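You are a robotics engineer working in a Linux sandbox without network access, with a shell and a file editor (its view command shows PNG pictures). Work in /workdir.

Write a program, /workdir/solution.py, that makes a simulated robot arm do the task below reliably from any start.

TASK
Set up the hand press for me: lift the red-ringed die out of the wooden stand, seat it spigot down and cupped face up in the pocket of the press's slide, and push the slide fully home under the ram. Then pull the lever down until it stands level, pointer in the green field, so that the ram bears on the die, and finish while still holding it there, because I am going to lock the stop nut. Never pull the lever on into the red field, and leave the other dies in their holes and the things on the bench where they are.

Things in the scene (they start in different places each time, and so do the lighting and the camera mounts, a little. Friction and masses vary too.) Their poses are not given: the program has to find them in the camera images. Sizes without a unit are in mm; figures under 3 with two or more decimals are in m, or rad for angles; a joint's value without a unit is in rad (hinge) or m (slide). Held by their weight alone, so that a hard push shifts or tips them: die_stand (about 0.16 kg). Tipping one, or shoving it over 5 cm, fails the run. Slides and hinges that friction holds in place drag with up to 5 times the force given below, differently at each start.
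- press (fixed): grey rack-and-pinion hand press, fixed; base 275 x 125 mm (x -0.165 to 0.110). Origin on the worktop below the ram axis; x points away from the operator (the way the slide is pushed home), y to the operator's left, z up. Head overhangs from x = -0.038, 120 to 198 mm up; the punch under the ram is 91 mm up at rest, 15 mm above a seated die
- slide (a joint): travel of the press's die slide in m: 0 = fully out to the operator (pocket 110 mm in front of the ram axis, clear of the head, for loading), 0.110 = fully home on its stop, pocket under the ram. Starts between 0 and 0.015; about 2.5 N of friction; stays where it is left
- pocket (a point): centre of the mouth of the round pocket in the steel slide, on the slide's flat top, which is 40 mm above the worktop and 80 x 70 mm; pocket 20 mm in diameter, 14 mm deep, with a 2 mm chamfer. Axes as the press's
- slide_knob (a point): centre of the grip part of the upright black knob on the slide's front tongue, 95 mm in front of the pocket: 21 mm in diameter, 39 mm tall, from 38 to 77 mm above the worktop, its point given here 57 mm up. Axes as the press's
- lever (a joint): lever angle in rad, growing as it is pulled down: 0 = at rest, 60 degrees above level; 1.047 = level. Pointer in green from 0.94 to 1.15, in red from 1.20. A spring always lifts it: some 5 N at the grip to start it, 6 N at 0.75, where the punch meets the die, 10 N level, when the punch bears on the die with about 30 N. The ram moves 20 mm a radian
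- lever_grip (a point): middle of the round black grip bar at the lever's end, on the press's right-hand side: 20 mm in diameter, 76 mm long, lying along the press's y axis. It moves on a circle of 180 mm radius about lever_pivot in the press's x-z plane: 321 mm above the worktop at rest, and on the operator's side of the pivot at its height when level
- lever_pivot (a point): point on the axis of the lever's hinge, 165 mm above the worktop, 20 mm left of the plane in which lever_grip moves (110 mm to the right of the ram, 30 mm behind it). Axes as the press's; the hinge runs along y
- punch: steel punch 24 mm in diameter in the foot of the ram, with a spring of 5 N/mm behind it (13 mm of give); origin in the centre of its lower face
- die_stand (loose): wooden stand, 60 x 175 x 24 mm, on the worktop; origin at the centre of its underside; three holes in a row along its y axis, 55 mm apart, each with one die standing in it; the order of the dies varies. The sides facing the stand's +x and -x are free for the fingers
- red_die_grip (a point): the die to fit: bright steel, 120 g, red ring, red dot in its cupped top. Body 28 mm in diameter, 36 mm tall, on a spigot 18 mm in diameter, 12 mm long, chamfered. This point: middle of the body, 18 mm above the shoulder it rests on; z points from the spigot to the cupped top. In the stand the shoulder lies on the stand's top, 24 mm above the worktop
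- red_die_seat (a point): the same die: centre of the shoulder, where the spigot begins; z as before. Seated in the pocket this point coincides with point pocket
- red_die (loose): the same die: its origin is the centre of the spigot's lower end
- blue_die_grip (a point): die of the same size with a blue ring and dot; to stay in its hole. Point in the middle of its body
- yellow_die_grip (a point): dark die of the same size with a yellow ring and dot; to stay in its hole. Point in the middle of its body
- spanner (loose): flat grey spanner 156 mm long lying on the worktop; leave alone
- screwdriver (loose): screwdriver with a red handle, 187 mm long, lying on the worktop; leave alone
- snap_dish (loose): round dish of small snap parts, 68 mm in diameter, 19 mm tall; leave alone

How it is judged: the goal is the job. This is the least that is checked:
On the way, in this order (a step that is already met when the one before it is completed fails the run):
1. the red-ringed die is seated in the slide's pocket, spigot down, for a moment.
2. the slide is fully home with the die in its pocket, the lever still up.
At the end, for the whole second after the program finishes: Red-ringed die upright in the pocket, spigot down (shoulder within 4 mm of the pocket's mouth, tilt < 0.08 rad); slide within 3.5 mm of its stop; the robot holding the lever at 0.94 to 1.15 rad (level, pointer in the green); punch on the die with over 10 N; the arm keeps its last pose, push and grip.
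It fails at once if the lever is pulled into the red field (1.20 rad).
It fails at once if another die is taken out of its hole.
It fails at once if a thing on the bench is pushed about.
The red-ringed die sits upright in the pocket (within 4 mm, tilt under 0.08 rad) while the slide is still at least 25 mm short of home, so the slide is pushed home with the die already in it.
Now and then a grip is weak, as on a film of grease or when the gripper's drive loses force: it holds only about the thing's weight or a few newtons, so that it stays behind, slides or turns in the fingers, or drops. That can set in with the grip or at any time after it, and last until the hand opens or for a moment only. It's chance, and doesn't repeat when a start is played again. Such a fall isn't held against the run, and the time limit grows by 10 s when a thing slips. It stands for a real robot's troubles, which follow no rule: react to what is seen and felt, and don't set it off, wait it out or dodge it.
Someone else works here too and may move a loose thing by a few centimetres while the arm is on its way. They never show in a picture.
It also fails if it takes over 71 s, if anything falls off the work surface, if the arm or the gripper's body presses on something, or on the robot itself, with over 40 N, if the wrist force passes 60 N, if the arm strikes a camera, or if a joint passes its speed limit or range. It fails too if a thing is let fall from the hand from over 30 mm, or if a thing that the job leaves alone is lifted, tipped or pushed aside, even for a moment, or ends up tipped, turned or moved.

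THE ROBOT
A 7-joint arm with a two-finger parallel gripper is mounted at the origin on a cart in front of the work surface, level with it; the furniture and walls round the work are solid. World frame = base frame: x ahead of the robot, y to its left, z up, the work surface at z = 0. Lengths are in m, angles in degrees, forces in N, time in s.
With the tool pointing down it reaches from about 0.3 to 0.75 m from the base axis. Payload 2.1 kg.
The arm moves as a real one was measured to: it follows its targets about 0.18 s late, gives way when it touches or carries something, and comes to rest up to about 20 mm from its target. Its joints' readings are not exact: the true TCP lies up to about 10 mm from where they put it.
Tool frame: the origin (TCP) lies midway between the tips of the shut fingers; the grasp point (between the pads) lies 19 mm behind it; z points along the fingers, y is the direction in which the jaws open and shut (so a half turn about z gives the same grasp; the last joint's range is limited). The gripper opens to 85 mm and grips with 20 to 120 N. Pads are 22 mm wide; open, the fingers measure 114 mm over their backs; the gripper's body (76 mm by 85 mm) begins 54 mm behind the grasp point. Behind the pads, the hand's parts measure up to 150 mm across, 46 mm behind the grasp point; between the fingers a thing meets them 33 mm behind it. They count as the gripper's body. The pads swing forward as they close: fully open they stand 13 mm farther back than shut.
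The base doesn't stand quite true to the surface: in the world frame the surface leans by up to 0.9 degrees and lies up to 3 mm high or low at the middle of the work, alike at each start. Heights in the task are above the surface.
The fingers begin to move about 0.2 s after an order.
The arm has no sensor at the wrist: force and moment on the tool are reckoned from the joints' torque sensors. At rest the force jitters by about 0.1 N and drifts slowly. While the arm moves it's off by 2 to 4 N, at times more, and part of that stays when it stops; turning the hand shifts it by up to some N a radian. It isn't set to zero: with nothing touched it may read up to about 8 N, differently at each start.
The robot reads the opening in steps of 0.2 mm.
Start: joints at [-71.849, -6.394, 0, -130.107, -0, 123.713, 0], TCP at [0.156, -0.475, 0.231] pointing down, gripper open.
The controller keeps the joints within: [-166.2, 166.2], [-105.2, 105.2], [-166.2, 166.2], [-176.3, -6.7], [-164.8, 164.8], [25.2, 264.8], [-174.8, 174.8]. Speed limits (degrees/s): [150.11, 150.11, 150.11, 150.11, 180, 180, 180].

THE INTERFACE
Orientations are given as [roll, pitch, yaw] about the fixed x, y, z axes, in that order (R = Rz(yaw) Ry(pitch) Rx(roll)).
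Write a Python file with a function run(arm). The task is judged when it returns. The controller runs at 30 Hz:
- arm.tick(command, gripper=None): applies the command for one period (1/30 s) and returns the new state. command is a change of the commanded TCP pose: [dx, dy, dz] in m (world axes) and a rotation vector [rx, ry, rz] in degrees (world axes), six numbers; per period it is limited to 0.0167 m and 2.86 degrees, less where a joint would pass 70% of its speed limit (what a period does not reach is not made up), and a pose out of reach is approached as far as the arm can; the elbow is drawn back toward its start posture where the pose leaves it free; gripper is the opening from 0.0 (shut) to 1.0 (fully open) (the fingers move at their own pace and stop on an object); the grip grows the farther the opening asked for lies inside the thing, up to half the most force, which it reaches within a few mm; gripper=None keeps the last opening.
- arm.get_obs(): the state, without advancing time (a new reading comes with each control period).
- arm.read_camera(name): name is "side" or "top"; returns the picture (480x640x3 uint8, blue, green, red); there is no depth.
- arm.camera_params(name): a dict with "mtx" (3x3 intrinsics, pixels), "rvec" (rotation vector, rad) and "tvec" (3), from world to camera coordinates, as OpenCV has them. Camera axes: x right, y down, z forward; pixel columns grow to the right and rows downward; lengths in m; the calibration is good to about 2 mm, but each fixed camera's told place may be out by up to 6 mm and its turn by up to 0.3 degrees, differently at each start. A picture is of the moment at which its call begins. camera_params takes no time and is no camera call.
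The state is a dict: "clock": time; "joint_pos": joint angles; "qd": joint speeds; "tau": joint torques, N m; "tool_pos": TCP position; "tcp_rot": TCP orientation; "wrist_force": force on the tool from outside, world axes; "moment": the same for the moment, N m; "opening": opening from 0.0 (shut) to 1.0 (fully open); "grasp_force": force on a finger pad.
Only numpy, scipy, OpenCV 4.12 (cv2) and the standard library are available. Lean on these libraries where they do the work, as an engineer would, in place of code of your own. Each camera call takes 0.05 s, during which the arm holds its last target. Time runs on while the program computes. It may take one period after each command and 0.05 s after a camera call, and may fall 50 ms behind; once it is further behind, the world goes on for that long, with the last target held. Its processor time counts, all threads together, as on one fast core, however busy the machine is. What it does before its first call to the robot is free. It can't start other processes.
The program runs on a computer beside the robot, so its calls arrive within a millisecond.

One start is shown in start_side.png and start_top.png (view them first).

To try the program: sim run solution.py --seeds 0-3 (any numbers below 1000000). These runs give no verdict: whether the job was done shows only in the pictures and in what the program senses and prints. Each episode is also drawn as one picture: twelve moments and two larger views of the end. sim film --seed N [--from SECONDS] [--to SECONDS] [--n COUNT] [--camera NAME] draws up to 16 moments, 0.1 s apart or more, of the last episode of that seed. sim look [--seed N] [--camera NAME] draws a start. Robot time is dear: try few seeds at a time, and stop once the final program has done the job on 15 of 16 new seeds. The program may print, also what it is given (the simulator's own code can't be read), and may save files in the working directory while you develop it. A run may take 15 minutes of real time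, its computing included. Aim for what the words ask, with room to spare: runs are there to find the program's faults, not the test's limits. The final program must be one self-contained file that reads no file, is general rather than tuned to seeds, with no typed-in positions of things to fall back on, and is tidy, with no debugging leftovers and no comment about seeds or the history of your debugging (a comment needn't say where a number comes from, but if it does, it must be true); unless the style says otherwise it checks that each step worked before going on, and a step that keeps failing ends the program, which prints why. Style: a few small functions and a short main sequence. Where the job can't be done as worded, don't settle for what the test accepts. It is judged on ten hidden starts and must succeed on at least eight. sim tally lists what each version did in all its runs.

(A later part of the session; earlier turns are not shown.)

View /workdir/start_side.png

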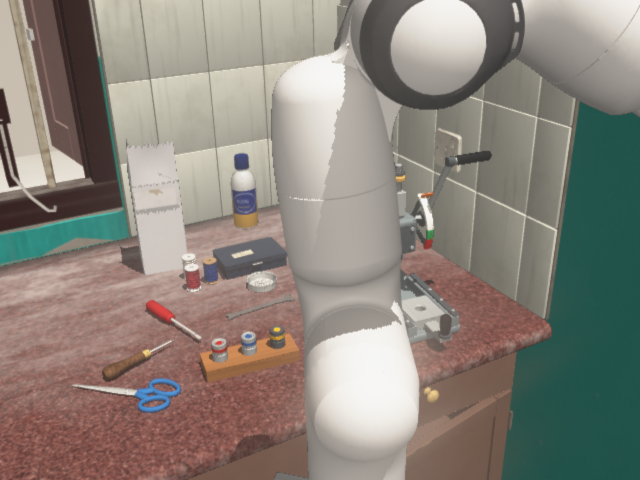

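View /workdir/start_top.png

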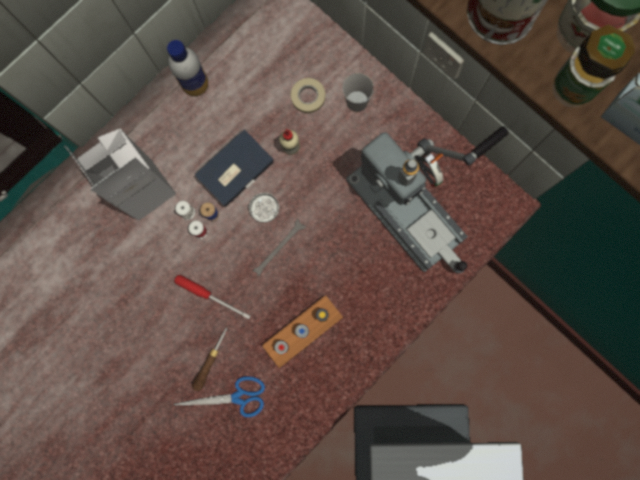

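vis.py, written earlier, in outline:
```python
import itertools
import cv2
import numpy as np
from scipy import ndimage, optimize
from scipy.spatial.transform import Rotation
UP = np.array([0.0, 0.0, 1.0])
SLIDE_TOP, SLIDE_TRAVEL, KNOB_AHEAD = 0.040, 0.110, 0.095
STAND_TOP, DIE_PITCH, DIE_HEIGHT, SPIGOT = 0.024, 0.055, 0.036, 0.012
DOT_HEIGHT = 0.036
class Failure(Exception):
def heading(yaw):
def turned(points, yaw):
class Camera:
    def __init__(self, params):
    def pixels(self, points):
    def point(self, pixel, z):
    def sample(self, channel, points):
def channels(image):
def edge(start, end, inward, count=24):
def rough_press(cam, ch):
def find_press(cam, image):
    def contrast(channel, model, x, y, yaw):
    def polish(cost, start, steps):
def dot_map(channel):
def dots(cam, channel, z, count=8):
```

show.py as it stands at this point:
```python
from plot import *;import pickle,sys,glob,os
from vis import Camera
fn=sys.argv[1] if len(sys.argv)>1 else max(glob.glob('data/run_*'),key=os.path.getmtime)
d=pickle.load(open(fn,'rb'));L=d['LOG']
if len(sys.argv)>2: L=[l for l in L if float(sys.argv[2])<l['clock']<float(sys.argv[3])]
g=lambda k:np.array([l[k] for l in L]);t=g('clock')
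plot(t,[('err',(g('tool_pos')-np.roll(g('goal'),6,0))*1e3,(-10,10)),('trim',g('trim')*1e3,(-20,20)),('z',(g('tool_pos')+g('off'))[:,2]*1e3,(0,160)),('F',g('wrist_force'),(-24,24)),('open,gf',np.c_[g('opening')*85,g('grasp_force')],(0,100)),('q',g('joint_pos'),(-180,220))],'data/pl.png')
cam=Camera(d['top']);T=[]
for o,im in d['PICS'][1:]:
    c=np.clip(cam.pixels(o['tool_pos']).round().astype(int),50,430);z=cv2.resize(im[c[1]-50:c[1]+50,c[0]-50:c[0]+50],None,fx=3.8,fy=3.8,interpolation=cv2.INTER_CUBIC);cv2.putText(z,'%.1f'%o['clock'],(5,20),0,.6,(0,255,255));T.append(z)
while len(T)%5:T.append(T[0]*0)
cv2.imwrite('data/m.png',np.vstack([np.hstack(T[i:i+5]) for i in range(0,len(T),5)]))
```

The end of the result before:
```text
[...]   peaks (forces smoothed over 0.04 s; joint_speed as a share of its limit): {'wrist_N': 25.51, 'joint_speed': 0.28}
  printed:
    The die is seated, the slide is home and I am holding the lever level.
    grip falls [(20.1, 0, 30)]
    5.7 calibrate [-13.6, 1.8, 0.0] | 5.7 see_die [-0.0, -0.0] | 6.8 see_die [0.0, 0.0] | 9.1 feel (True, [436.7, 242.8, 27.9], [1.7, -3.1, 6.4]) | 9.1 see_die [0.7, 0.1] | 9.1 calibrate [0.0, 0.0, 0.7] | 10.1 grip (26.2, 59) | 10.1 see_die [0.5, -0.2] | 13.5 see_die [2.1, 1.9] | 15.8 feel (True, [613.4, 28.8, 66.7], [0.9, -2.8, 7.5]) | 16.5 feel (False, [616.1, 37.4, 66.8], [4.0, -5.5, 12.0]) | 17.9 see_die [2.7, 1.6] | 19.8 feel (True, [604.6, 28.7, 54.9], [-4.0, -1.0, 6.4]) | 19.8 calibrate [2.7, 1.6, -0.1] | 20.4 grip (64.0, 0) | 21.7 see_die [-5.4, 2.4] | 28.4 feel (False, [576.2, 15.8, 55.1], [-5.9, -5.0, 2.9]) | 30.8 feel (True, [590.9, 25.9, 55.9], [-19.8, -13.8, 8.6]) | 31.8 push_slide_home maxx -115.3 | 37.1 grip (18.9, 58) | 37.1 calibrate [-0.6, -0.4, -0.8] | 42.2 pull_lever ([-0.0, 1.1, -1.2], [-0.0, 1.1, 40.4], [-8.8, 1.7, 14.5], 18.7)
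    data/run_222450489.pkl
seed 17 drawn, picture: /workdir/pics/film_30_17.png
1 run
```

```bash
cd /workdir; sed -n '1,45p;195,310p' solution.py; awk 'length>120' solution.py; wc -l solution.py; sim run solution.py --seeds 1000-1007
```

```text
"""Set up the hand press: seat the red die, push the slide home, hold the lever level.

The top camera finds the press, the die and the hand's own fingers. The hand leans while it handles
the die, so that the camera keeps the die's red dot in view. Heights and stops are found by touch.
"""
import itertools
from collections import deque

import cv2
import numpy as np
from scipy import ndimage, optimize
from scipy.spatial.transform import Rotation

# The things (m, rad); the press's points are in its own frame
STAND_TOP, DIE_PITCH = 0.024, 0.055
DIE_WIDTH, DIE_HEIGHT, SPIGOT = 0.028, 0.036, 0.012
SLIDE_TOP, KNOB_AHEAD, KNOB_RADIUS, KNOB_MIDDLE = 0.040, 0.095, 0.0105, 0.057
LEVER_CENTRE = np.array([0.030, -0.130, 0.165])
LEVER_RADIUS, LEVER_LEVEL, BAR_WIDTH = 0.180, 1.047, 0.020

# The robot
PERIOD, LAG_TICKS, FINE_GAIN = 1 / 30, 6, 2.8
FULL_OPENING, PAD_HALF_WIDTH, GRASP_DEPTH, PAD_SWING = 0.085, 0.011, 0.019, 0.013
FIRM_GRIP = 45      # N; shut fingers normally grip with 60
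# Measured trims (outward, left, up) that sag and joint friction call for with the leaning hand near the worktop
RISING, STILL, SINKING = (-0.005, 0, 0.012), (0.002, 0, 0.007), (0.009, 0.001, 0.002)

# How the hand is held. The headings keep the wrist off the wall and away from its singular poses.
DIE_LEAN, DIE_OPENING = np.radians(37), 0.046
TOUCH_HEIGHT = PAD_HALF_WIDTH * np.sin(DIE_LEAN) - 0.002    # of the TCP when the pads' corners touch down
PICK_HEADING = np.radians(-188)     # from the direction of the row of dies
SEAT_HEADING = np.radians(-62)      # from the press's x axis
LEVER_HEADING = np.radians(36)      # from the bearing of the lever's grip
LEVER_LEANS = np.radians([48, 74])  # with the lever at rest and level

UP = np.array([0.0, 0.0, 1.0])
TRIES = 4


class Failure(Exception):
    """A step that could not be done."""


def turned(points, yaw):
    """Points turned about the vertical."""
def see_finger_error(cam, robot):
    """How far the open grey fingers, seen over the red worktop, lie from where the joints put them."""
    along, across = robot.rot.apply(UP), robot.rot.apply((0, 1, 0))
    ahead = level(along) / np.linalg.norm(level(along))
    upper = np.cross(along, np.cross(UP, along)) / np.linalg.norm(level(along))
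    pairs = []
    for side in (-1, 1):
        tip = robot.pos - PAD_SWING * along + PAD_HALF_WIDTH * upper + side * (FULL_OPENING / 2 + 0.0035) * across
        for back in (0.006, 0.010, 0.014, 0.018):
            pairs += [(tip - back * ahead, tip - back * ahead + gap * across) for gap in (-0.008, 0.008)]
        pairs += [(tip - gap * ahead, tip + gap * ahead) for gap in (0.002, 0.003, 0.004, 0.005)]
    span = np.arange(-0.026, 0.0261, 0.001)
    shifts = grid(span, span, 0.0).reshape(-1, 3)
    red = cam.sample(np.clip(cam.look()["red"] / 0.2, 0, 1), np.array(pairs) + shifts[:, None, None])
    score = (red[..., 1] - red[..., 0]).mean(axis=1)
    return shifts[score > 0.95 * score.max()].mean(axis=0) if score.max() > 0.45 else None


# ---------------------------------------------------------------- moving

class Robot:
    """Follows a goal pose, with an integral trim against the arm's sag and friction.

    Positions are in the camera's frame, with heights above the worktop, as far as calibrated.
    """

    def __init__(self, arm):
        self.arm, self.state = arm, arm.get_obs()
        self.offset, self.trim, self.rot_trim = np.zeros((3, 3))
        self.goal, self.goal_rot = self.pos, self.rot
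        self.sent, self.sent_rot = self.pos, self.rot
        self.past_goals = deque([(self.pos, self.rot)] * LAG_TICKS, LAG_TICKS)
        self.forces = deque([self.state["wrist_force"]], 4)

    @property
    def pos(self):
        return self.state["tool_pos"] + self.offset

    @property
    def rot(self):
        return Rotation.from_euler("xyz", self.state["tcp_rot"], degrees=True)

    @property
    def force(self):
        return np.mean(self.forces, axis=0)

    @property
    def opening(self):
        return self.state["opening"] * FULL_OPENING

    def calibrate(self, error):
        """Take note that the hand really is at pos + error."""
        self.offset = self.offset + error
        self.goal = self.goal + error

    def preset(self, trim):
        """Start from a known trim, so that the hand doesn't swerve when its joints change direction."""
        self.trim = turned(trim, np.arctan2(self.pos[1], self.pos[0]))

    def tick(self, gain=0.0, except_along=np.zeros(3), opening=None):
        """One period. The trim takes up the error at the rate gain, but not in the direction except_along."""
        goal = self.goal - self.offset
        due, due_rot = self.past_goals[0]
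        self.past_goals.append((goal, self.goal_rot))
        error = due - self.state["tool_pos"]
        error -= (error @ except_along) * except_along
        rot_error = (due_rot * self.rot.inv()).as_rotvec()
        self.trim = capped(self.trim + gain * PERIOD * error, 0.03)
        self.rot_trim = capped(self.rot_trim + min(gain, 2) * PERIOD * rot_error, 0.15)
        step = capped(goal + self.trim - self.sent, 0.015)
        turn = capped((Rotation.from_rotvec(self.rot_trim) * self.goal_rot * self.sent_rot.inv()).as_rotvec(), 0.049)
        self.state = self.arm.tick([*step, *np.degrees(turn)], None if opening is None else opening / FULL_OPENING)
        self.sent, self.sent_rot = self.sent + step, Rotation.from_rotvec(turn) * self.sent_rot
        self.forces.append(self.state["wrist_force"])

    def wait(self, seconds, **how):
        for _ in range(round(seconds / PERIOD)):
            self.tick(**how)

    def move(self, pos, rot=None, speed=0.22, opening=None, so_long_as=lambda: True):
        """A straight move through free space. False if it was broken off."""
        start, start_rot, free = self.goal, self.goal_rot, self.force
        turn = np.zeros(3) if rot is None else (rot * start_rot.inv()).as_rotvec()
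        seconds = max(0.3 + np.linalg.norm(pos - start) / speed, np.linalg.norm(turn) / 0.85)
        for share in eased(seconds):
            self.goal = start + share * (pos - start)
            self.goal_rot = Rotation.from_rotvec(share * turn) * start_rot
            self.tick(1.0, opening=opening)
            if np.linalg.norm(self.force - free) > 30:
                self.give_way()
                raise Failure("the hand ran into something")
            if not so_long_as():
                return False
        return True

    def settle(self, tolerance):
        """Wait for the hand to reach its goal, or to get as near as friction lets it."""
        self.wait(0.3, gain=FINE_GAIN)
        for _ in range(30):
            if np.linalg.norm(self.goal - self.pos) < tolerance:
                return
            self.tick(FINE_GAIN)

    def feel(self, direction, distance, force, speed=0.025, free=None, gain=FINE_GAIN):
        """Move along direction until something stops the hand with force; False if nothing did."""
        free = self.force if free is None else free
        start, gone = self.pos, deque([0.0] * 4, 4)
        for _ in range(round((distance + 0.07) / speed / PERIOD)):
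            resistance = (free - self.force) @ direction
            gone.append((self.pos - start) @ direction)
            stalled = gone[-1] - gone[0] < speed * PERIOD
            if resistance > force + (0 if stalled else 8):
                return True
            if gone[-1] > distance:
                break
            self.goal = self.goal + direction * speed * PERIOD
561 solution.py
seed 1000: ran (39.2 s)
  peaks (forces smoothed over 0.04 s; joint_speed as a share of its limit): {'wrist_N': 24.51, 'joint_speed': 0.28}
  printed:
    The die is seated, the slide is home and I am holding the lever level.
seed 1001: ran (39.8 s)
  peaks (forces smoothed over 0.04 s; joint_speed as a share of its limit): {'wrist_N': 24.71, 'joint_speed': 0.36}
  printed:
    The die is seated, the slide is home and I am holding the lever level.
seed 1002: ran (39.9 s)
  peaks (forces smoothed over 0.04 s; joint_speed as a share of its limit): {'wrist_N': 24.07, 'joint_speed': 0.29}
  printed:
    The die is seated, the slide is home and I am holding the lever level.
seed 1003: ran (47.92 s, 0.07 s of it while the program computed)
  peaks (forces smoothed over 0.04 s; joint_speed as a share of its limit): {'wrist_N': 24.62, 'joint_speed': 0.34}
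  printed:
    The die is not in the pocket yet; trying again.
    The die is seated, the slide is home and I am holding the lever level.
seed 1004: ran (39.07 s)
  peaks (forces smoothed over 0.04 s; joint_speed as a share of its limit): {'wrist_N': 22.95, 'joint_speed': 0.31}
  printed:
    The die is seated, the slide is home and I am holding the lever level.
seed 1005: ran (39.27 s)
  peaks (forces smoothed over 0.04 s; joint_speed as a share of its limit): {'wrist_N': 24.29, 'joint_speed': 0.29}
  printed:
    The die is seated, the slide is home and I am holding the lever level.
seed 1006: ran (40.43 s)
  peaks (forces smoothed over 0.04 s; joint_speed as a share of its limit): {'wrist_N': 24.34, 'joint_speed': 0.28}
  printed:
    The die is seated, the slide is home and I am holding the lever level.
seed 1007: ran (39.33 s, 0.17 s of it while the program computed)
  peaks (forces smoothed over 0.04 s; joint_speed as a share of its limit): {'wrist_N': 24.46, 'joint_speed': 0.3}
  printed:
    The die is seated, the slide is home and I am holding the lever level.
seed 1000 drawn, picture: /workdir/pics/film_38_1000.png
seed 1001 drawn, picture: /workdir/pics/film_38_1001.png
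seed 1002 drawn, picture: /workdir/pics/film_38_1002.png
seed 1003 drawn, picture: /workdir/pics/film_38_1003.png
seed 1004 drawn, picture: /workdir/pics/film_38_1004.png
seed 1005 drawn, picture: /workdir/pics/film_38_1005.png
seed 1006 drawn, picture: /workdir/pics/film_38_1006.png
seed 1007 drawn, picture: /workdir/pics/film_38_1007.png
8 run
```

```bash
cd /workdir; sim run solution.py --seeds 1008-1015; sim film --seed 1003 --from 9 --to 16.5 --n 16 --camera top
python3 -c "
import cv2,numpy as np,glob
T=[]
for s in range(1000,1016):
    im=cv2.imread(sorted(glob.glob(f'pics/film_*_{s}.png'))[0]);a=cv2.resize(im[775:1055,170:510],(480,395),interpolation=cv2.INTER_CUBIC);cv2.putText(a,str(s),(5,20),0,.6,(0,255,255));T.append(a)
cv2.imwrite('data/m.png',np.vstack([np.hstack(T[i:i+4]) for i in range(0,16,4)]))"
```

View /workdir/data/m.png

```text
seed 1008: ran (38.93 s)
  peaks (forces smoothed over 0.04 s; joint_speed as a share of its limit): {'wrist_N': 23.86, 'joint_speed': 0.35}
  printed:
    The die is seated, the slide is home and I am holding the lever level.
seed 1009: ran (38.87 s)
  peaks (forces smoothed over 0.04 s; joint_speed as a share of its limit): {'wrist_N': 24.23, 'joint_speed': 0.32}
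  printed:
    The die is seated, the slide is home and I am holding the lever level.
seed 1010: ran (39.13 s)
  peaks (forces smoothed over 0.04 s; joint_speed as a share of its limit): {'wrist_N': 25.3, 'joint_speed': 0.36}
  printed:
    The die is seated, the slide is home and I am holding the lever level.
seed 1011: ran (45.72 s)
  peaks (forces smoothed over 0.04 s; joint_speed as a share of its limit): {'wrist_N': 24.98, 'joint_speed': 0.28}
  printed:
    The die is not in the pocket yet; trying again.
    The die is seated, the slide is home and I am holding the lever level.
seed 1012: ran (39.1 s)
  peaks (forces smoothed over 0.04 s; joint_speed as a share of its limit): {'wrist_N': 23.44, 'joint_speed': 0.34}
  printed:
    The die is seated, the slide is home and I am holding the lever level.
seed 1013: ran (41.17 s)
  peaks (forces smoothed over 0.04 s; joint_speed as a share of its limit): {'wrist_N': 24.11, 'joint_speed': 0.29}
  printed:
    The die is seated, the slide is home and I am holding the lever level.
seed 1014: ran (40.17 s)
  peaks (forces smoothed over 0.04 s; joint_speed as a share of its limit): {'wrist_N': 24.74, 'joint_speed': 0.35}
  printed:
    The die is seated, the slide is home and I am holding the lever level.
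seed 1015: ran (53.77 s, 0.07 s of it while the program computed)
  peaks (forces smoothed over 0.04 s; joint_speed as a share of its limit): {'wrist_N': 24.23, 'joint_speed': 0.29}
  printed:
    The die is not in the pocket yet; trying again.
    The die is not in the pocket yet; trying again.
    The die is seated, the slide is home and I am holding the lever level.
seed 1008 drawn, picture: /workdir/pics/film_46_1008.png
seed 1009 drawn, picture: /workdir/pics/film_46_1009.png
seed 1010 drawn, picture: /workdir/pics/film_46_1010.png
seed 1011 drawn, picture: /workdir/pics/film_46_1011.png
seed 1012 drawn, picture: /workdir/pics/film_46_1012.png
seed 1013 drawn, picture: /workdir/pics/film_46_1013.png
seed 1014 drawn, picture: /workdir/pics/film_46_1014.png
seed 1015 drawn, picture: /workdir/pics/film_46_1015.png
8 run
picture: /workdir/pics/part_0_1003.png
```

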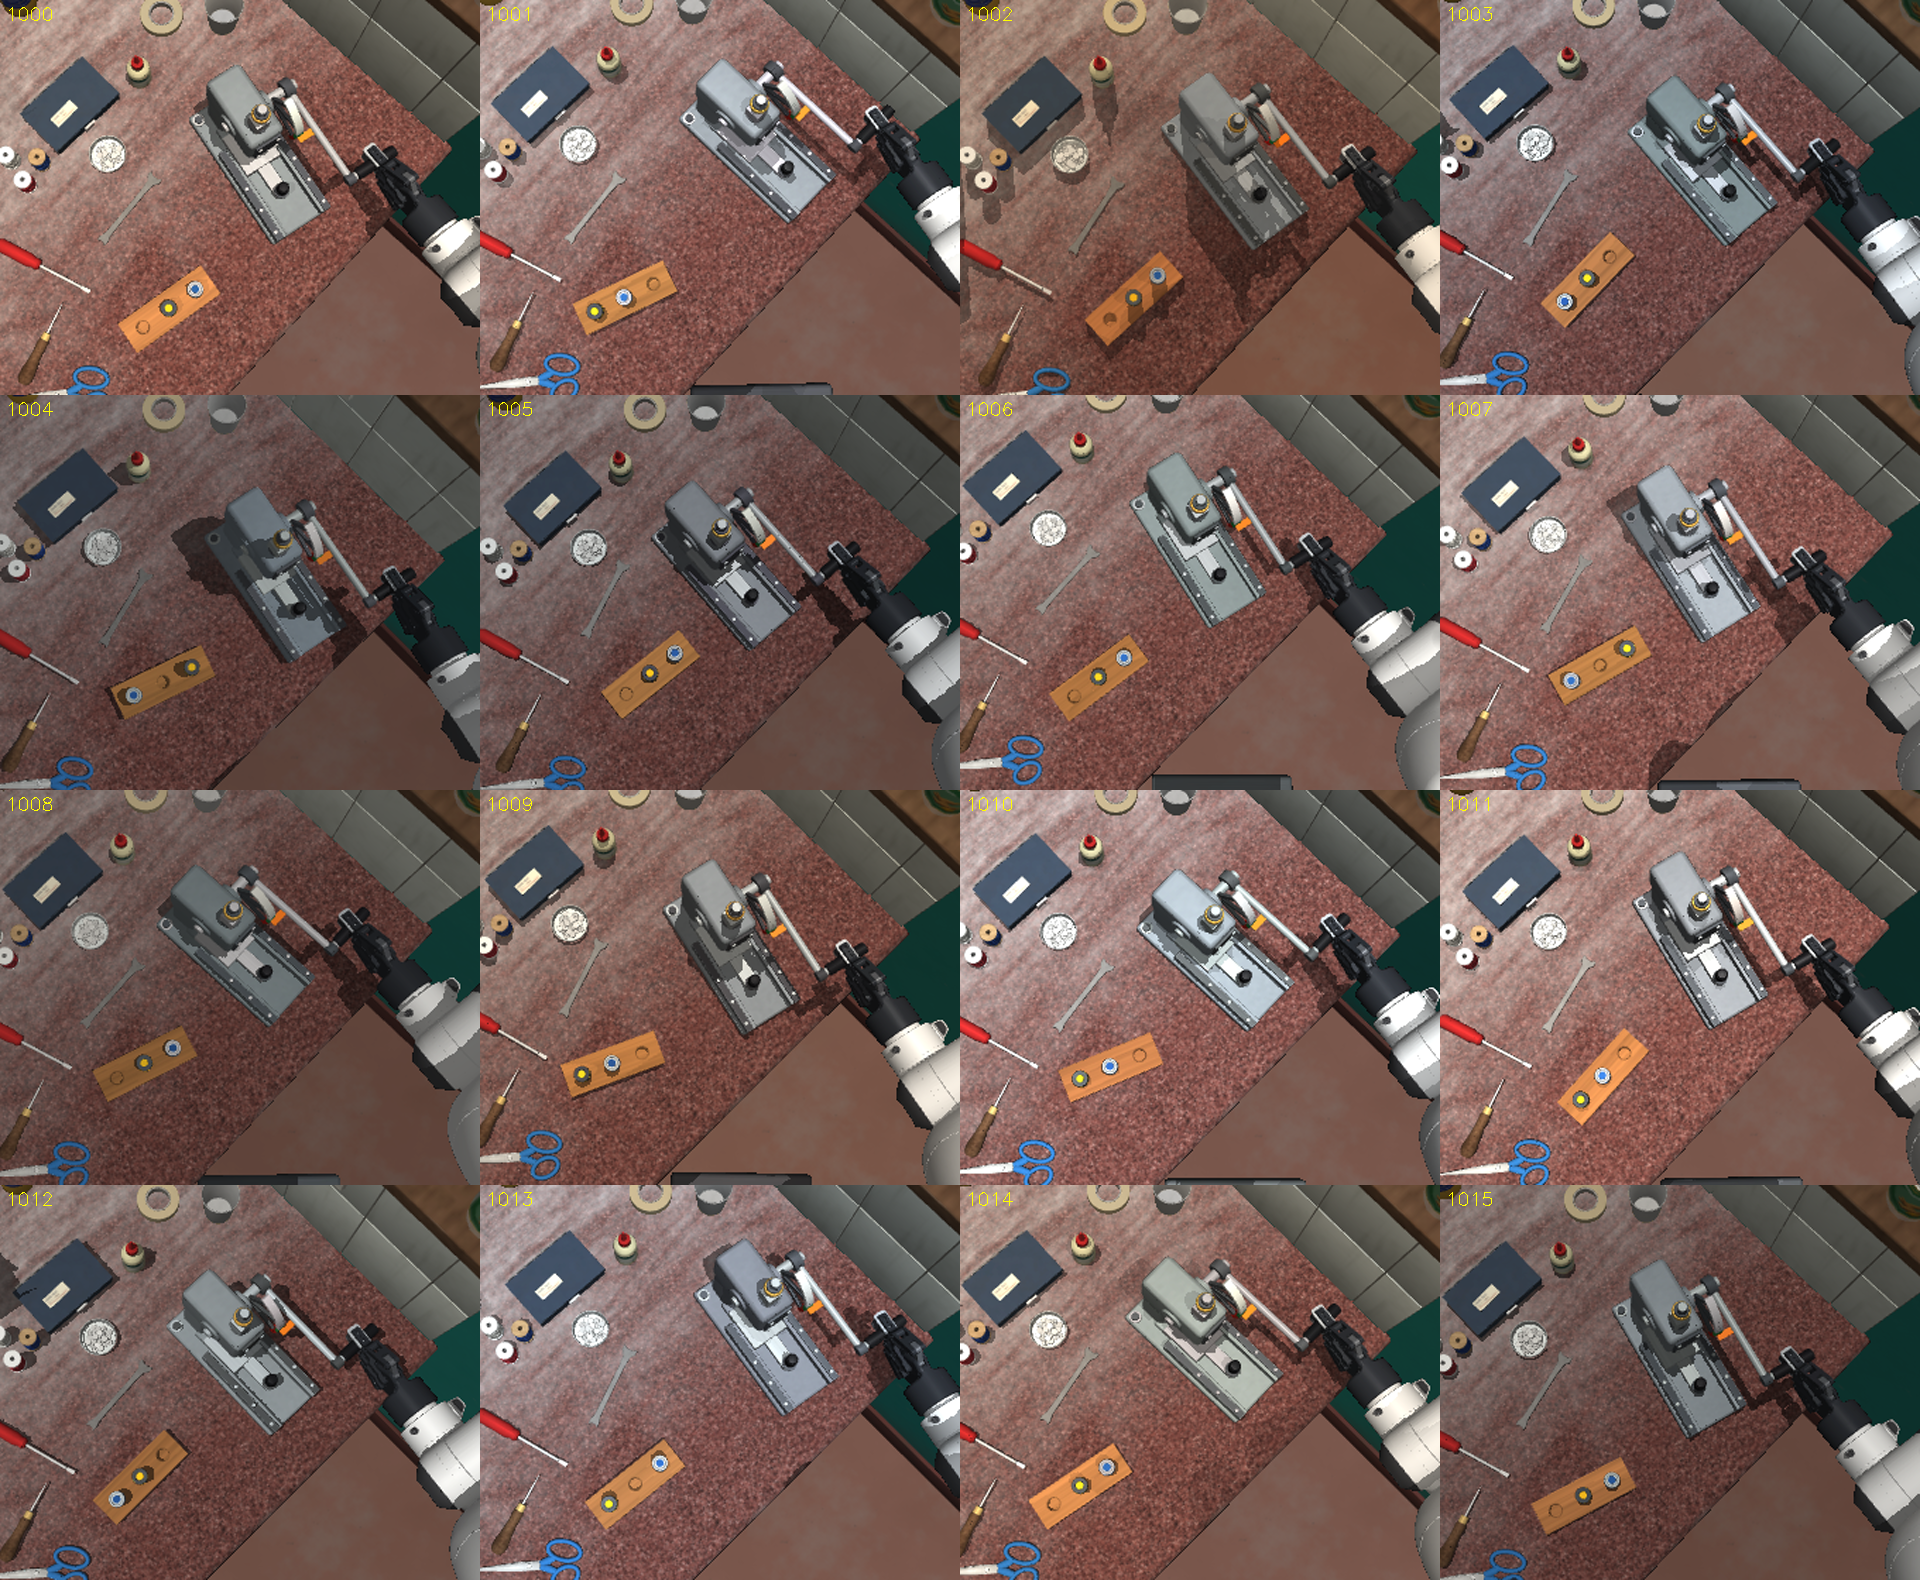

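```bash
cd /workdir; sim film --seed 1015 --from 9.5 --to 26 --n 16 --camera side; sim film --seed 1011 --from 8.5 --to 17.5 --n 16 --camera side;  sim film --seed 1003 --from 9.5 --to 15.5 --n 16 --camera side
python3 - <<'E'
import pickle,glob,numpy as np,cv2
from vis import *
for fn in sorted(glob.glob('data/run_22[12]*')):
    d=pickle.load(open(fn,'rb'));e=[e for e in d['EV'] if not isinstance(e,str)]
    if not e: continue
    _,o,yaw,P=e[0];c=Camera(d['top']);xs=np.arange(-.016,.0161,.0005);G=np.stack(np.meshgrid(xs,xs,[0],indexing='ij'),-1)[:,:,0]
    def knob(im,ctr):
        v=c.sample(im.astype('f4').mean(2),ctr+turned(G,yaw));w=np.maximum(v.min()+.3*(np.percentile(v,90)-v.min())-v,0);return (G*w[...,None]).sum((0,1))[:2]/w.sum()*1e3
    print(knob(d['end'][0],o+turned((-.095,0,.07),yaw)).round(1),end=' ')
E
sim tally solution.py; ls -t pics/part*
```

```text
picture: /workdir/pics/part_1_1015.png
picture: /workdir/pics/part_2_1011.png
picture: /workdir/pics/part_3_1003.png
[1.2 7.1] [-2.1  4.4] [-3.4  5.9] [-0.1  3.5] [-0.2  3.9] [-1.3  5.1] [-2.1  2. ] [-1.   8.5] [0.3 3.9] [-2.1  6.3] [-2.4  6.9] [-2.1  6.4] versions 1-1: 2 runs
version 2, probe.py: 1 runs, on seeds 2; peak wrist force 1 N, highest fall 0 mm, largest shift of a thing to be left alone 0 mm
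version 3, dbg.py: 1 runs, on seeds 2; peak wrist force 24 N, highest fall 0 mm, largest shift of a thing to be left alone 1 mm
version 4, dbg.py: 4 runs, on seeds 3-6; peak wrist force 25 N, highest fall 0 mm, largest shift of a thing to be left alone 7 mm
version 5, dbg.py: 6 runs, on seeds 7-12; peak wrist force 26 N, highest fall 0 mm, largest shift of a thing to be left alone 2 mm
version 6, dbg.py: 3 runs, on seeds 10-12; peak wrist force 25 N, highest fall 0 mm, largest shift of a thing to be left alone 1 mm
version 7, dbg.py: 3 runs, on seeds 13-15; peak wrist force 26 N, highest fall 1 mm, largest shift of a thing to be left alone 7 mm
version 8, dbg.py: 6 runs, on seeds 20,23,25,45-46,60; peak wrist force 27 N, highest fall 0 mm, largest shift of a thing to be left alone 2 mm
version 9, dbg.py: 1 runs, on seeds 16; peak wrist force 41 N, highest fall 0 mm, largest shift of a thing to be left alone 0 mm
version 10, dbg.py: 1 runs, on seeds 17; peak wrist force 26 N, highest fall 0 mm, largest shift of a thing to be left alone 1 mm
version 11, dbg.py: 1 runs, on seeds 16; peak wrist force 25 N, highest fall 0 mm, largest shift of a thing to be left alone 0 mm
version 12, dbg.py: 1 runs, on seeds 17; peak wrist force 26 N, highest fall 0 mm, largest shift of a thing to be left alone 1 mm
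version 13, solution.py as it stands: 16 runs, on seeds 1000-1015; peak wrist force 25 N, highest fall 0 mm, largest shift of a thing to be left alone 4 mm
pics/part_3_1003.png
pics/part_2_1011.png
pics/part_1_1015.png
pics/part_0_1003.png
```

View /workdir/pics/part_1_1015.png

View /workdir/pics/part_2_1011.png

View /workdir/pics/part_0_1003.png

```bash
cd /workdir; python3 - <<'E'
import pickle,glob,numpy as np,cv2
from vis import *
for fn in sorted(glob.glob('data/run_22[12]*')):
    d=pickle.load(open(fn,'rb'));e=[e for e in d['EV'] if not isinstance(e,str)]
    if not e: continue
    _,o,yaw,P=e[0];c=Camera(d['top']);a=np.linspace(0,2*np.pi,40);ring=np.c_[np.cos(a),np.sin(a),0*a]
    g=np.log(d['end'][0].astype('f4').mean(2)+12);xs=np.arange(-.012,.012,.0005)
    best=max((np.tanh((c.sample(g,p+.0125*ring)-c.sample(g,p+.008*ring))/.4).mean(),x,y) for x in xs for y in xs for p in [o+turned((-.095+x,y,.072),yaw)])
    print(np.round(np.array(best[1:])*1e3,1),end=' ')
E
sed -n '310,565p' solution.py
```

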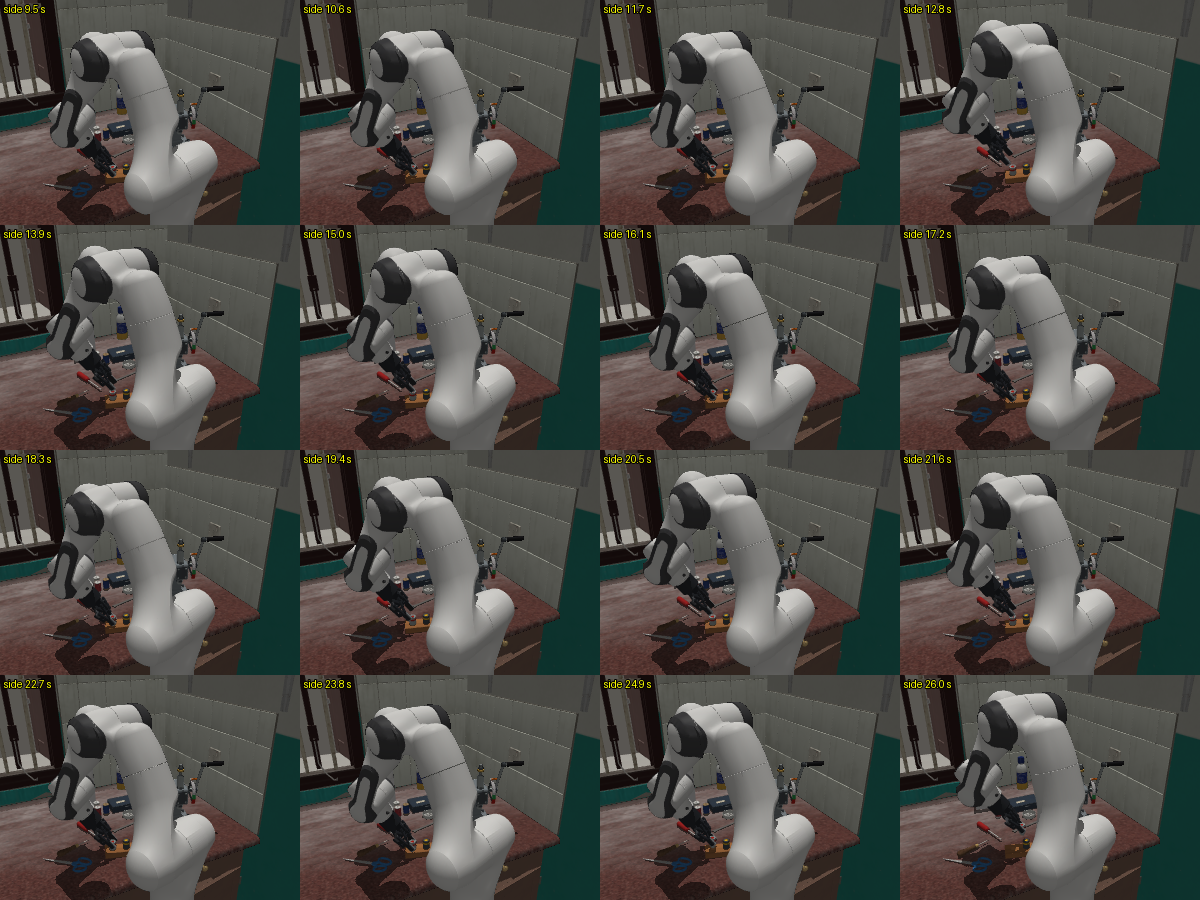

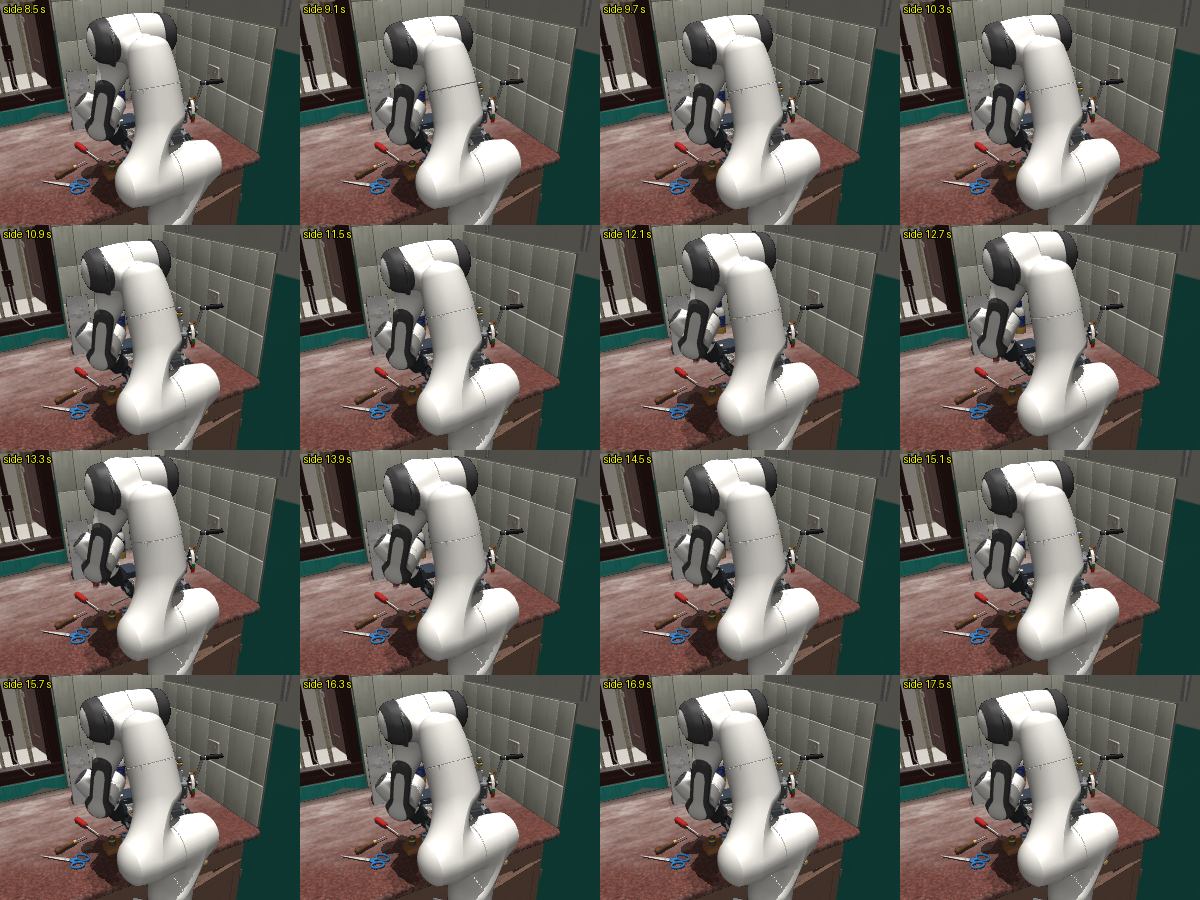

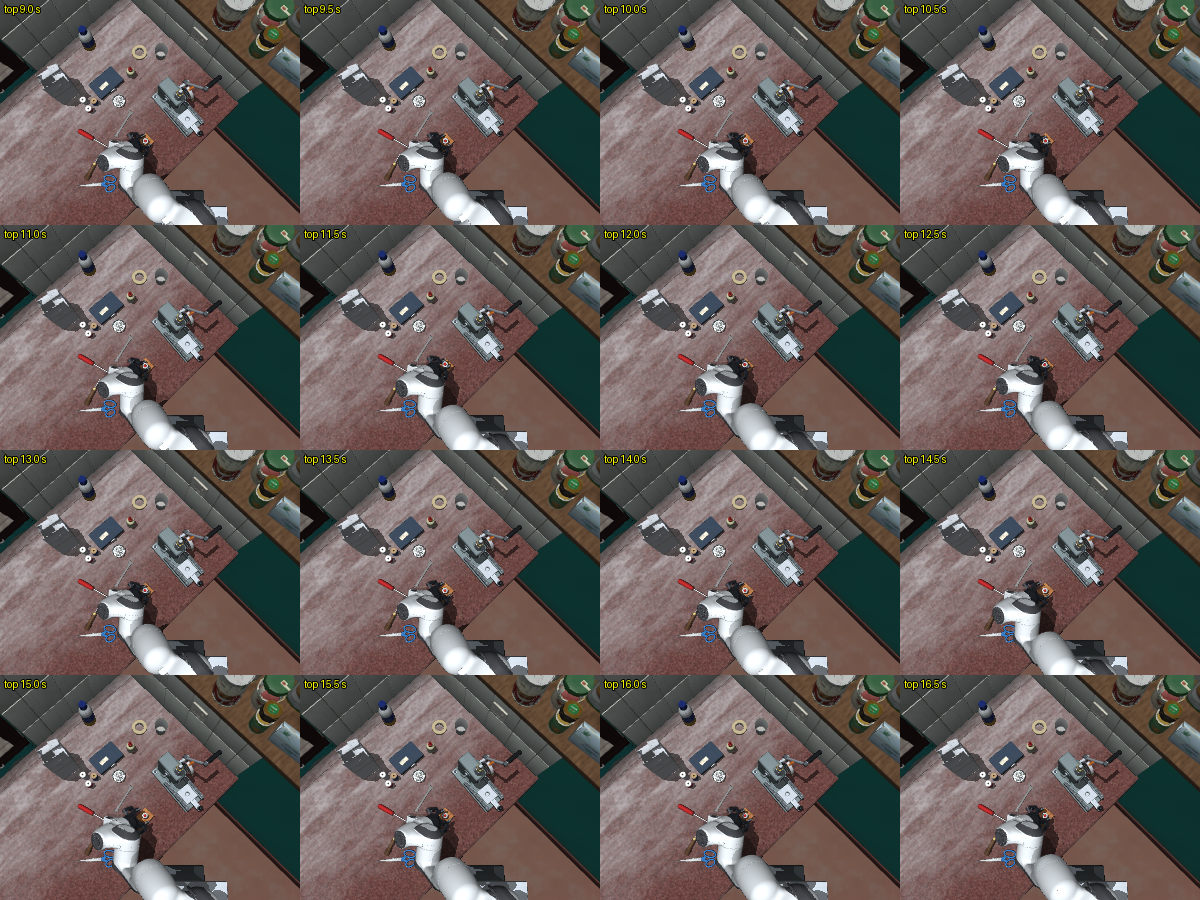

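```text
[0.5 4.5] [-1.5  3. ] [-2.   2.5] [0. 3.] [-0.5  4. ] [-0.5  4. ] [-1.5  2.5] [-1.  5.] [1. 4.] [-0.5  4. ] [-0.5  4. ] [-0.5  4. ]             self.goal = self.goal + direction * speed * PERIOD
            self.tick(gain if resistance < (3 if stalled else 5) else 0.0, except_along=direction)
        return False

    def give_way(self):
        """Stop pushing: make the present place the goal."""
        self.goal = self.pos
        self.past_goals.extend([(self.goal - self.offset, self.goal_rot)] * LAG_TICKS)

    def grip(self, opening):
        """Move the fingers and wait until they stop."""
        self.wait(0.35, opening=opening)
        for _ in range(30):
            before = self.opening
            self.wait(0.1)
            if abs(self.opening - before) < 0.0003:
                return

    def holds(self, width):
        return abs(self.opening - width) < 0.004

    def grips_firmly(self):
        return self.state["grasp_force"] > FIRM_GRIP


# ---------------------------------------------------------------- the job

def calibrate_hand(robot, cam, die, rot):
    """Stand off from the die and tie the arm's readings to the camera."""
    for back in np.linspace(0.06, 0.12, TRIES):
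        robot.move(die + 0.035 * UP - back * rot.apply(UP), rot)
        robot.settle(0.003)
        error = see_finger_error(cam, robot)
        if error is not None:
            robot.calibrate(error)
            return
    raise Failure("I cannot make out the fingers in the picture")


def over_die(die, rot, height):
    """The TCP at height above the die's shoulder, placed so that the leaning pads lie across its axis."""
    return die + 0.016 * level(rot.apply(UP)) + height * UP


def hover_over_die(robot, cam, die, rot):
    """Follow the die, which may have been moved, until the hand stands above it. Returns its shoulder."""
    for _ in range(2 * TRIES):
        seen = see_die(cam, die, 0.08)
        if seen is None:
            robot.move(die + 0.06 * UP - 0.12 * rot.apply(UP), rot)
        elif np.linalg.norm(robot.goal - over_die(seen, rot, 0.058)) < 0.003:
            return seen
        else:
            die = seen
            robot.move(over_die(die, rot, 0.058), rot, opening=DIE_OPENING)
        robot.settle(0.002)
    raise Failure("I cannot see the red die standing upright")


def grasp_die(robot, cam, die, rot):
    """Touch down beside the die, rise a little and grip it. Returns its shoulder, or None if that failed."""
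    robot.preset(SINKING)
    touched = robot.feel(-UP, 0.075, 5, speed=0.03)
    robot.give_way()
    height_error = die[2] + TOUCH_HEIGHT - robot.pos[2]
    seen = see_die(cam, die, 0.005)
    if not touched or abs(height_error) > 0.02 or seen is None:
        return None
    robot.calibrate(height_error * UP)
    robot.preset(RISING)
    robot.move(over_die(seen, rot, TOUCH_HEIGHT + 0.003))
    robot.wait(0.1)
    robot.preset(STILL)
    robot.grip(0.0)
    return see_die(cam, die, 0.01) if robot.holds(DIE_WIDTH) and robot.grips_firmly() else None


def lift_die(robot):
    """Draw the die out and above its neighbours; if the grip gives on the way, set it down and return False."""
    start = robot.pos[2]
    robot.preset(RISING)
    if robot.move(robot.goal + 0.07 * UP, speed=0.09, so_long_as=robot.grips_firmly):
        return robot.holds(DIE_WIDTH)
    robot.give_way()
    robot.preset(SINKING)
    robot.feel(-UP, robot.pos[2] - start + 0.003, 5, speed=0.04)
    return False


def caught_sideways(robot, press):
    """Whether the die, pressed down, is held by the pocket against a push across the slide."""
    goal = robot.goal
    caught = robot.feel(turned((0, 1, 0), press.yaw), 0.005, 9, speed=0.03, gain=0.0)
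    robot.goal = goal
    robot.wait(0.4)
    return caught


def seat_pose(press):
    return hand_pose(press.yaw + SEAT_HEADING, DIE_LEAN, np.pi)


def aim_die(robot, cam, press, shoulder, dot, shift):
    """Put the goal over the pocket, shift search steps aside. Returns the readings' error, as the dot shows it."""
    reckoned = robot.pos + robot.rot.apply(dot) - DIE_HEIGHT * UP
    seen = see_die(cam, reckoned, 0.025)
    error = np.zeros(3) if seen is None else seen - reckoned
    inward = -0.001 * level(press.pocket) / np.linalg.norm(level(press.pocket))  # pressing down, the arm creeps out
    aim = press.pocket + inward + 0.0035 * turned((*shift, 0), press.yaw + SEAT_HEADING)
    robot.goal = level(aim - error - robot.goal_rot.apply(shoulder)) + robot.goal[2] * UP
    return error


def seat_die(robot, cam, press, shoulder):
    """Carry the die, its shoulder given in the tool's frame, into the pocket. False if it was lost."""
    rot = seat_pose(press)
    axis = rot.inv().apply(UP)
    robot.move(press.pocket - rot.apply(shoulder) + 0.055 * UP, rot, speed=0.18)
    for shift in [(0, 0), (0, 0), (-1, 0), (1, 0), (0, 1), (0, -1), (-2, 0), (2, 0)]:
        robot.wait(0.4, gain=1.0)
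        if not robot.holds(DIE_WIDTH):
            return False
        error = aim_die(robot, cam, press, shoulder, shoulder + DIE_HEIGHT * axis, shift)
        seated_height = SLIDE_TOP - rot.apply(shoulder)[2]
        robot.preset(SINKING)
        robot.feel(-UP, robot.pos[2] - seated_height + 0.015, 8)
        if not robot.grips_firmly():    # nothing can be felt through a weak grip: the camera must tell
            return robot.holds(DIE_WIDTH)
        too_high = robot.pos[2] - seated_height
        if too_high < 0.4 * SPIGOT or caught_sideways(robot, press):    # it may have slid in the fingers
            robot.calibrate(capped(error, 0.006) - np.clip(too_high, -0.004, 0.004) * UP)
            return True
        shoulder = shoulder - (too_high - SPIGOT) * axis                # it stands on the rim
        robot.give_way()
        robot.preset(RISING)
        robot.move(robot.goal + 0.03 * UP, speed=0.1)
    raise Failure("the die does not go into the pocket")


def let_go(robot):
    robot.give_way()
    robot.preset(STILL)
    robot.grip(0.064)
    robot.preset(RISING)
    robot.move(robot.goal + 0.03 * UP - 0.03 * robot.goal_rot.apply(UP), speed=0.1)
    robot.wait(0.3, gain=1.0)


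def fit_die(robot, cam, press, die, row):
    """Move the red die from the stand to the pocket, and see that it stands there once let go."""
    rot = hand_pose(row + PICK_HEADING, DIE_LEAN, np.pi)
    robot.move(press.at(-0.2, 0.07, 0.27), hand_pose(press.yaw), speed=0.28)
    calibrate_hand(robot, cam, die, rot)
    for _ in range(TRIES):
        die = hover_over_die(robot, cam, die, rot)
        gripped, placed = grasp_die(robot, cam, die, rot), False
        if gripped is not None:
            in_hand = robot.rot.inv().apply(gripped - robot.pos)
            placed = lift_die(robot) and seat_die(robot, cam, press, in_hand)
        let_go(robot)
        on_slide = see_die(cam, press.pocket, 0.03)
        if on_slide is not None:
            if placed and np.linalg.norm(on_slide - press.pocket) < 0.006:  # so near, it can't stand on the rim
                return
            die, rot = on_slide, seat_pose(press)
        print("The die is not in the pocket yet; trying again.")
    raise Failure("I could not get the die into the pocket")


def push_slide_home(robot, press):
    """Push the knob with the groove between the nearly shut fingers, until the slide meets its stop."""
    groove = 0.010
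    reach = PAD_HALF_WIDTH + np.sqrt(KNOB_RADIUS ** 2 - (groove / 2) ** 2)
    behind = level(press.pocket) - (KNOB_AHEAD + reach + 0.018) * press.forward + (KNOB_MIDDLE - 0.003) * UP
    home = press.at(-KNOB_AHEAD - reach, 0, behind[2])
    for _ in range(TRIES):
        robot.move(behind + 0.06 * UP, hand_pose(press.yaw), opening=groove)
        robot.move(behind, speed=0.1)
        robot.settle(0.002)
        free = robot.force
        stopped = (robot.feel(press.forward, (home - behind) @ press.forward - 0.02, 22, 0.05, free)
                   or robot.feel(press.forward, 0.035, 22, 0.02, free))
        short = (home - robot.pos) @ press.forward
        robot.give_way()
        robot.preset(RISING)
        robot.move(robot.goal - 0.025 * press.forward)
        robot.move(robot.goal - 0.02 * press.forward + 0.07 * UP)
        if stopped and abs(short) < 0.011:
            return
        print(f"The push ended {short * 1000:.0f} mm short of where the stop should be; trying again.")
    raise Failure("the slide does not go home")


def lever_pose(press, angle):
    """TCP and orientation that hold the lever's grip at angle, and the direction in which the grip moves."""
    rise = LEVER_LEVEL - angle
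    bar = press.at(*(LEVER_CENTRE + LEVER_RADIUS * np.array([-np.cos(rise), 0, np.sin(rise)])))
    rest = press.at(*LEVER_CENTRE) - LEVER_RADIUS * np.cos(LEVER_LEVEL) * press.forward
    skew = np.arctan2(rest[1], rest[0]) + LEVER_HEADING - press.yaw
    rot = (hand_pose(press.yaw, np.interp(angle, [0, LEVER_LEVEL], LEVER_LEANS))
           * Rotation.from_euler("XZ", [skew, np.pi / 2]))
    return bar + GRASP_DEPTH * rot.apply(UP), rot, -np.sin(rise) * press.forward - np.cos(rise) * UP


def swing_lever(robot, press):
    """Bring the gripped lever level, leading the soft arm by as much as the spring calls for."""
    lead, path = 0.0, deque([robot.pos] * LAG_TICKS, LAG_TICKS)
    robot.preset(STILL)
    for share in [*eased(3.6), *[1.0] * 45]:
        pos, robot.goal_rot, onward = lever_pose(press, share * LEVER_LEVEL)
        path.append(pos + onward * max(robot.opening - BAR_WIDTH, 0) / 2)   # the lever forces a weak grip open
        behind = (path[0] - robot.pos) @ onward
        lead = min(lead + 2.0 * PERIOD * behind, 0.07)
        robot.goal = path[-1] + lead * onward
        robot.tick()
    return abs(behind) < 0.01


def pull_lever(robot, press):
    """Grip the lever, one finger over the bar and one under it, and hold it level."""
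    at_rest, rot, _ = lever_pose(press, 0.0)
    jaws = rot.apply((0, 1, 0))
    robot.move(press.at(-0.21, -0.07, 0.27), Rotation.concatenate([robot.goal_rot, rot]).mean())
    for _ in range(TRIES):
        robot.move(at_rest - 0.065 * rot.apply(UP), rot, opening=FULL_OPENING)
        robot.move(at_rest, speed=0.08)
        robot.settle(0.002)
        free = robot.force
        robot.grip(0.0)
        if robot.holds(BAR_WIDTH):
            robot.calibrate(capped(jaws * ((at_rest - robot.pos) @ jaws), 0.01))    # the bar has centred the hand
            arrived = swing_lever(robot, press)
            if arrived and robot.opening > BAR_WIDTH - 0.004 and (robot.force - free)[2] > 3:
                return
        print("The lever is not level in the hand; trying again.")
        robot.give_way()
        robot.grip(FULL_OPENING)
        robot.move(robot.goal - 0.07 * robot.goal_rot.apply(UP))
    raise Failure("I could not hold the lever down")


def run(arm):
    robot, cam = Robot(arm), Camera(arm)
    try:
        view = cam.look()
        press = Press(cam, view)
        fit_die(robot, cam, press, *find_stand(cam, view))
        push_slide_home(robot, press)
        pull_lever(robot, press)
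        print("The die is seated, the slide is home and I am holding the lever level.")
    except Failure as why:
        print(f"Stopped: {why}.")
```

```bash
cd /workdir; mkdir -p dev_files; for f in *.py; do [ $f = solution.py ] || mv $f dev_files/; done; mv data dev_files/; rm -rf __pycache__; ls; sim tally solution.py | tail -1
```

```text
dev_files
pics
solution.py
start_side.png
start_top.png
version 13, solution.py as it stands: 16 runs, on seeds 1000-1015; peak wrist force 25 N, highest fall 0 mm, largest shift of a thing to be left alone 4 mm
```

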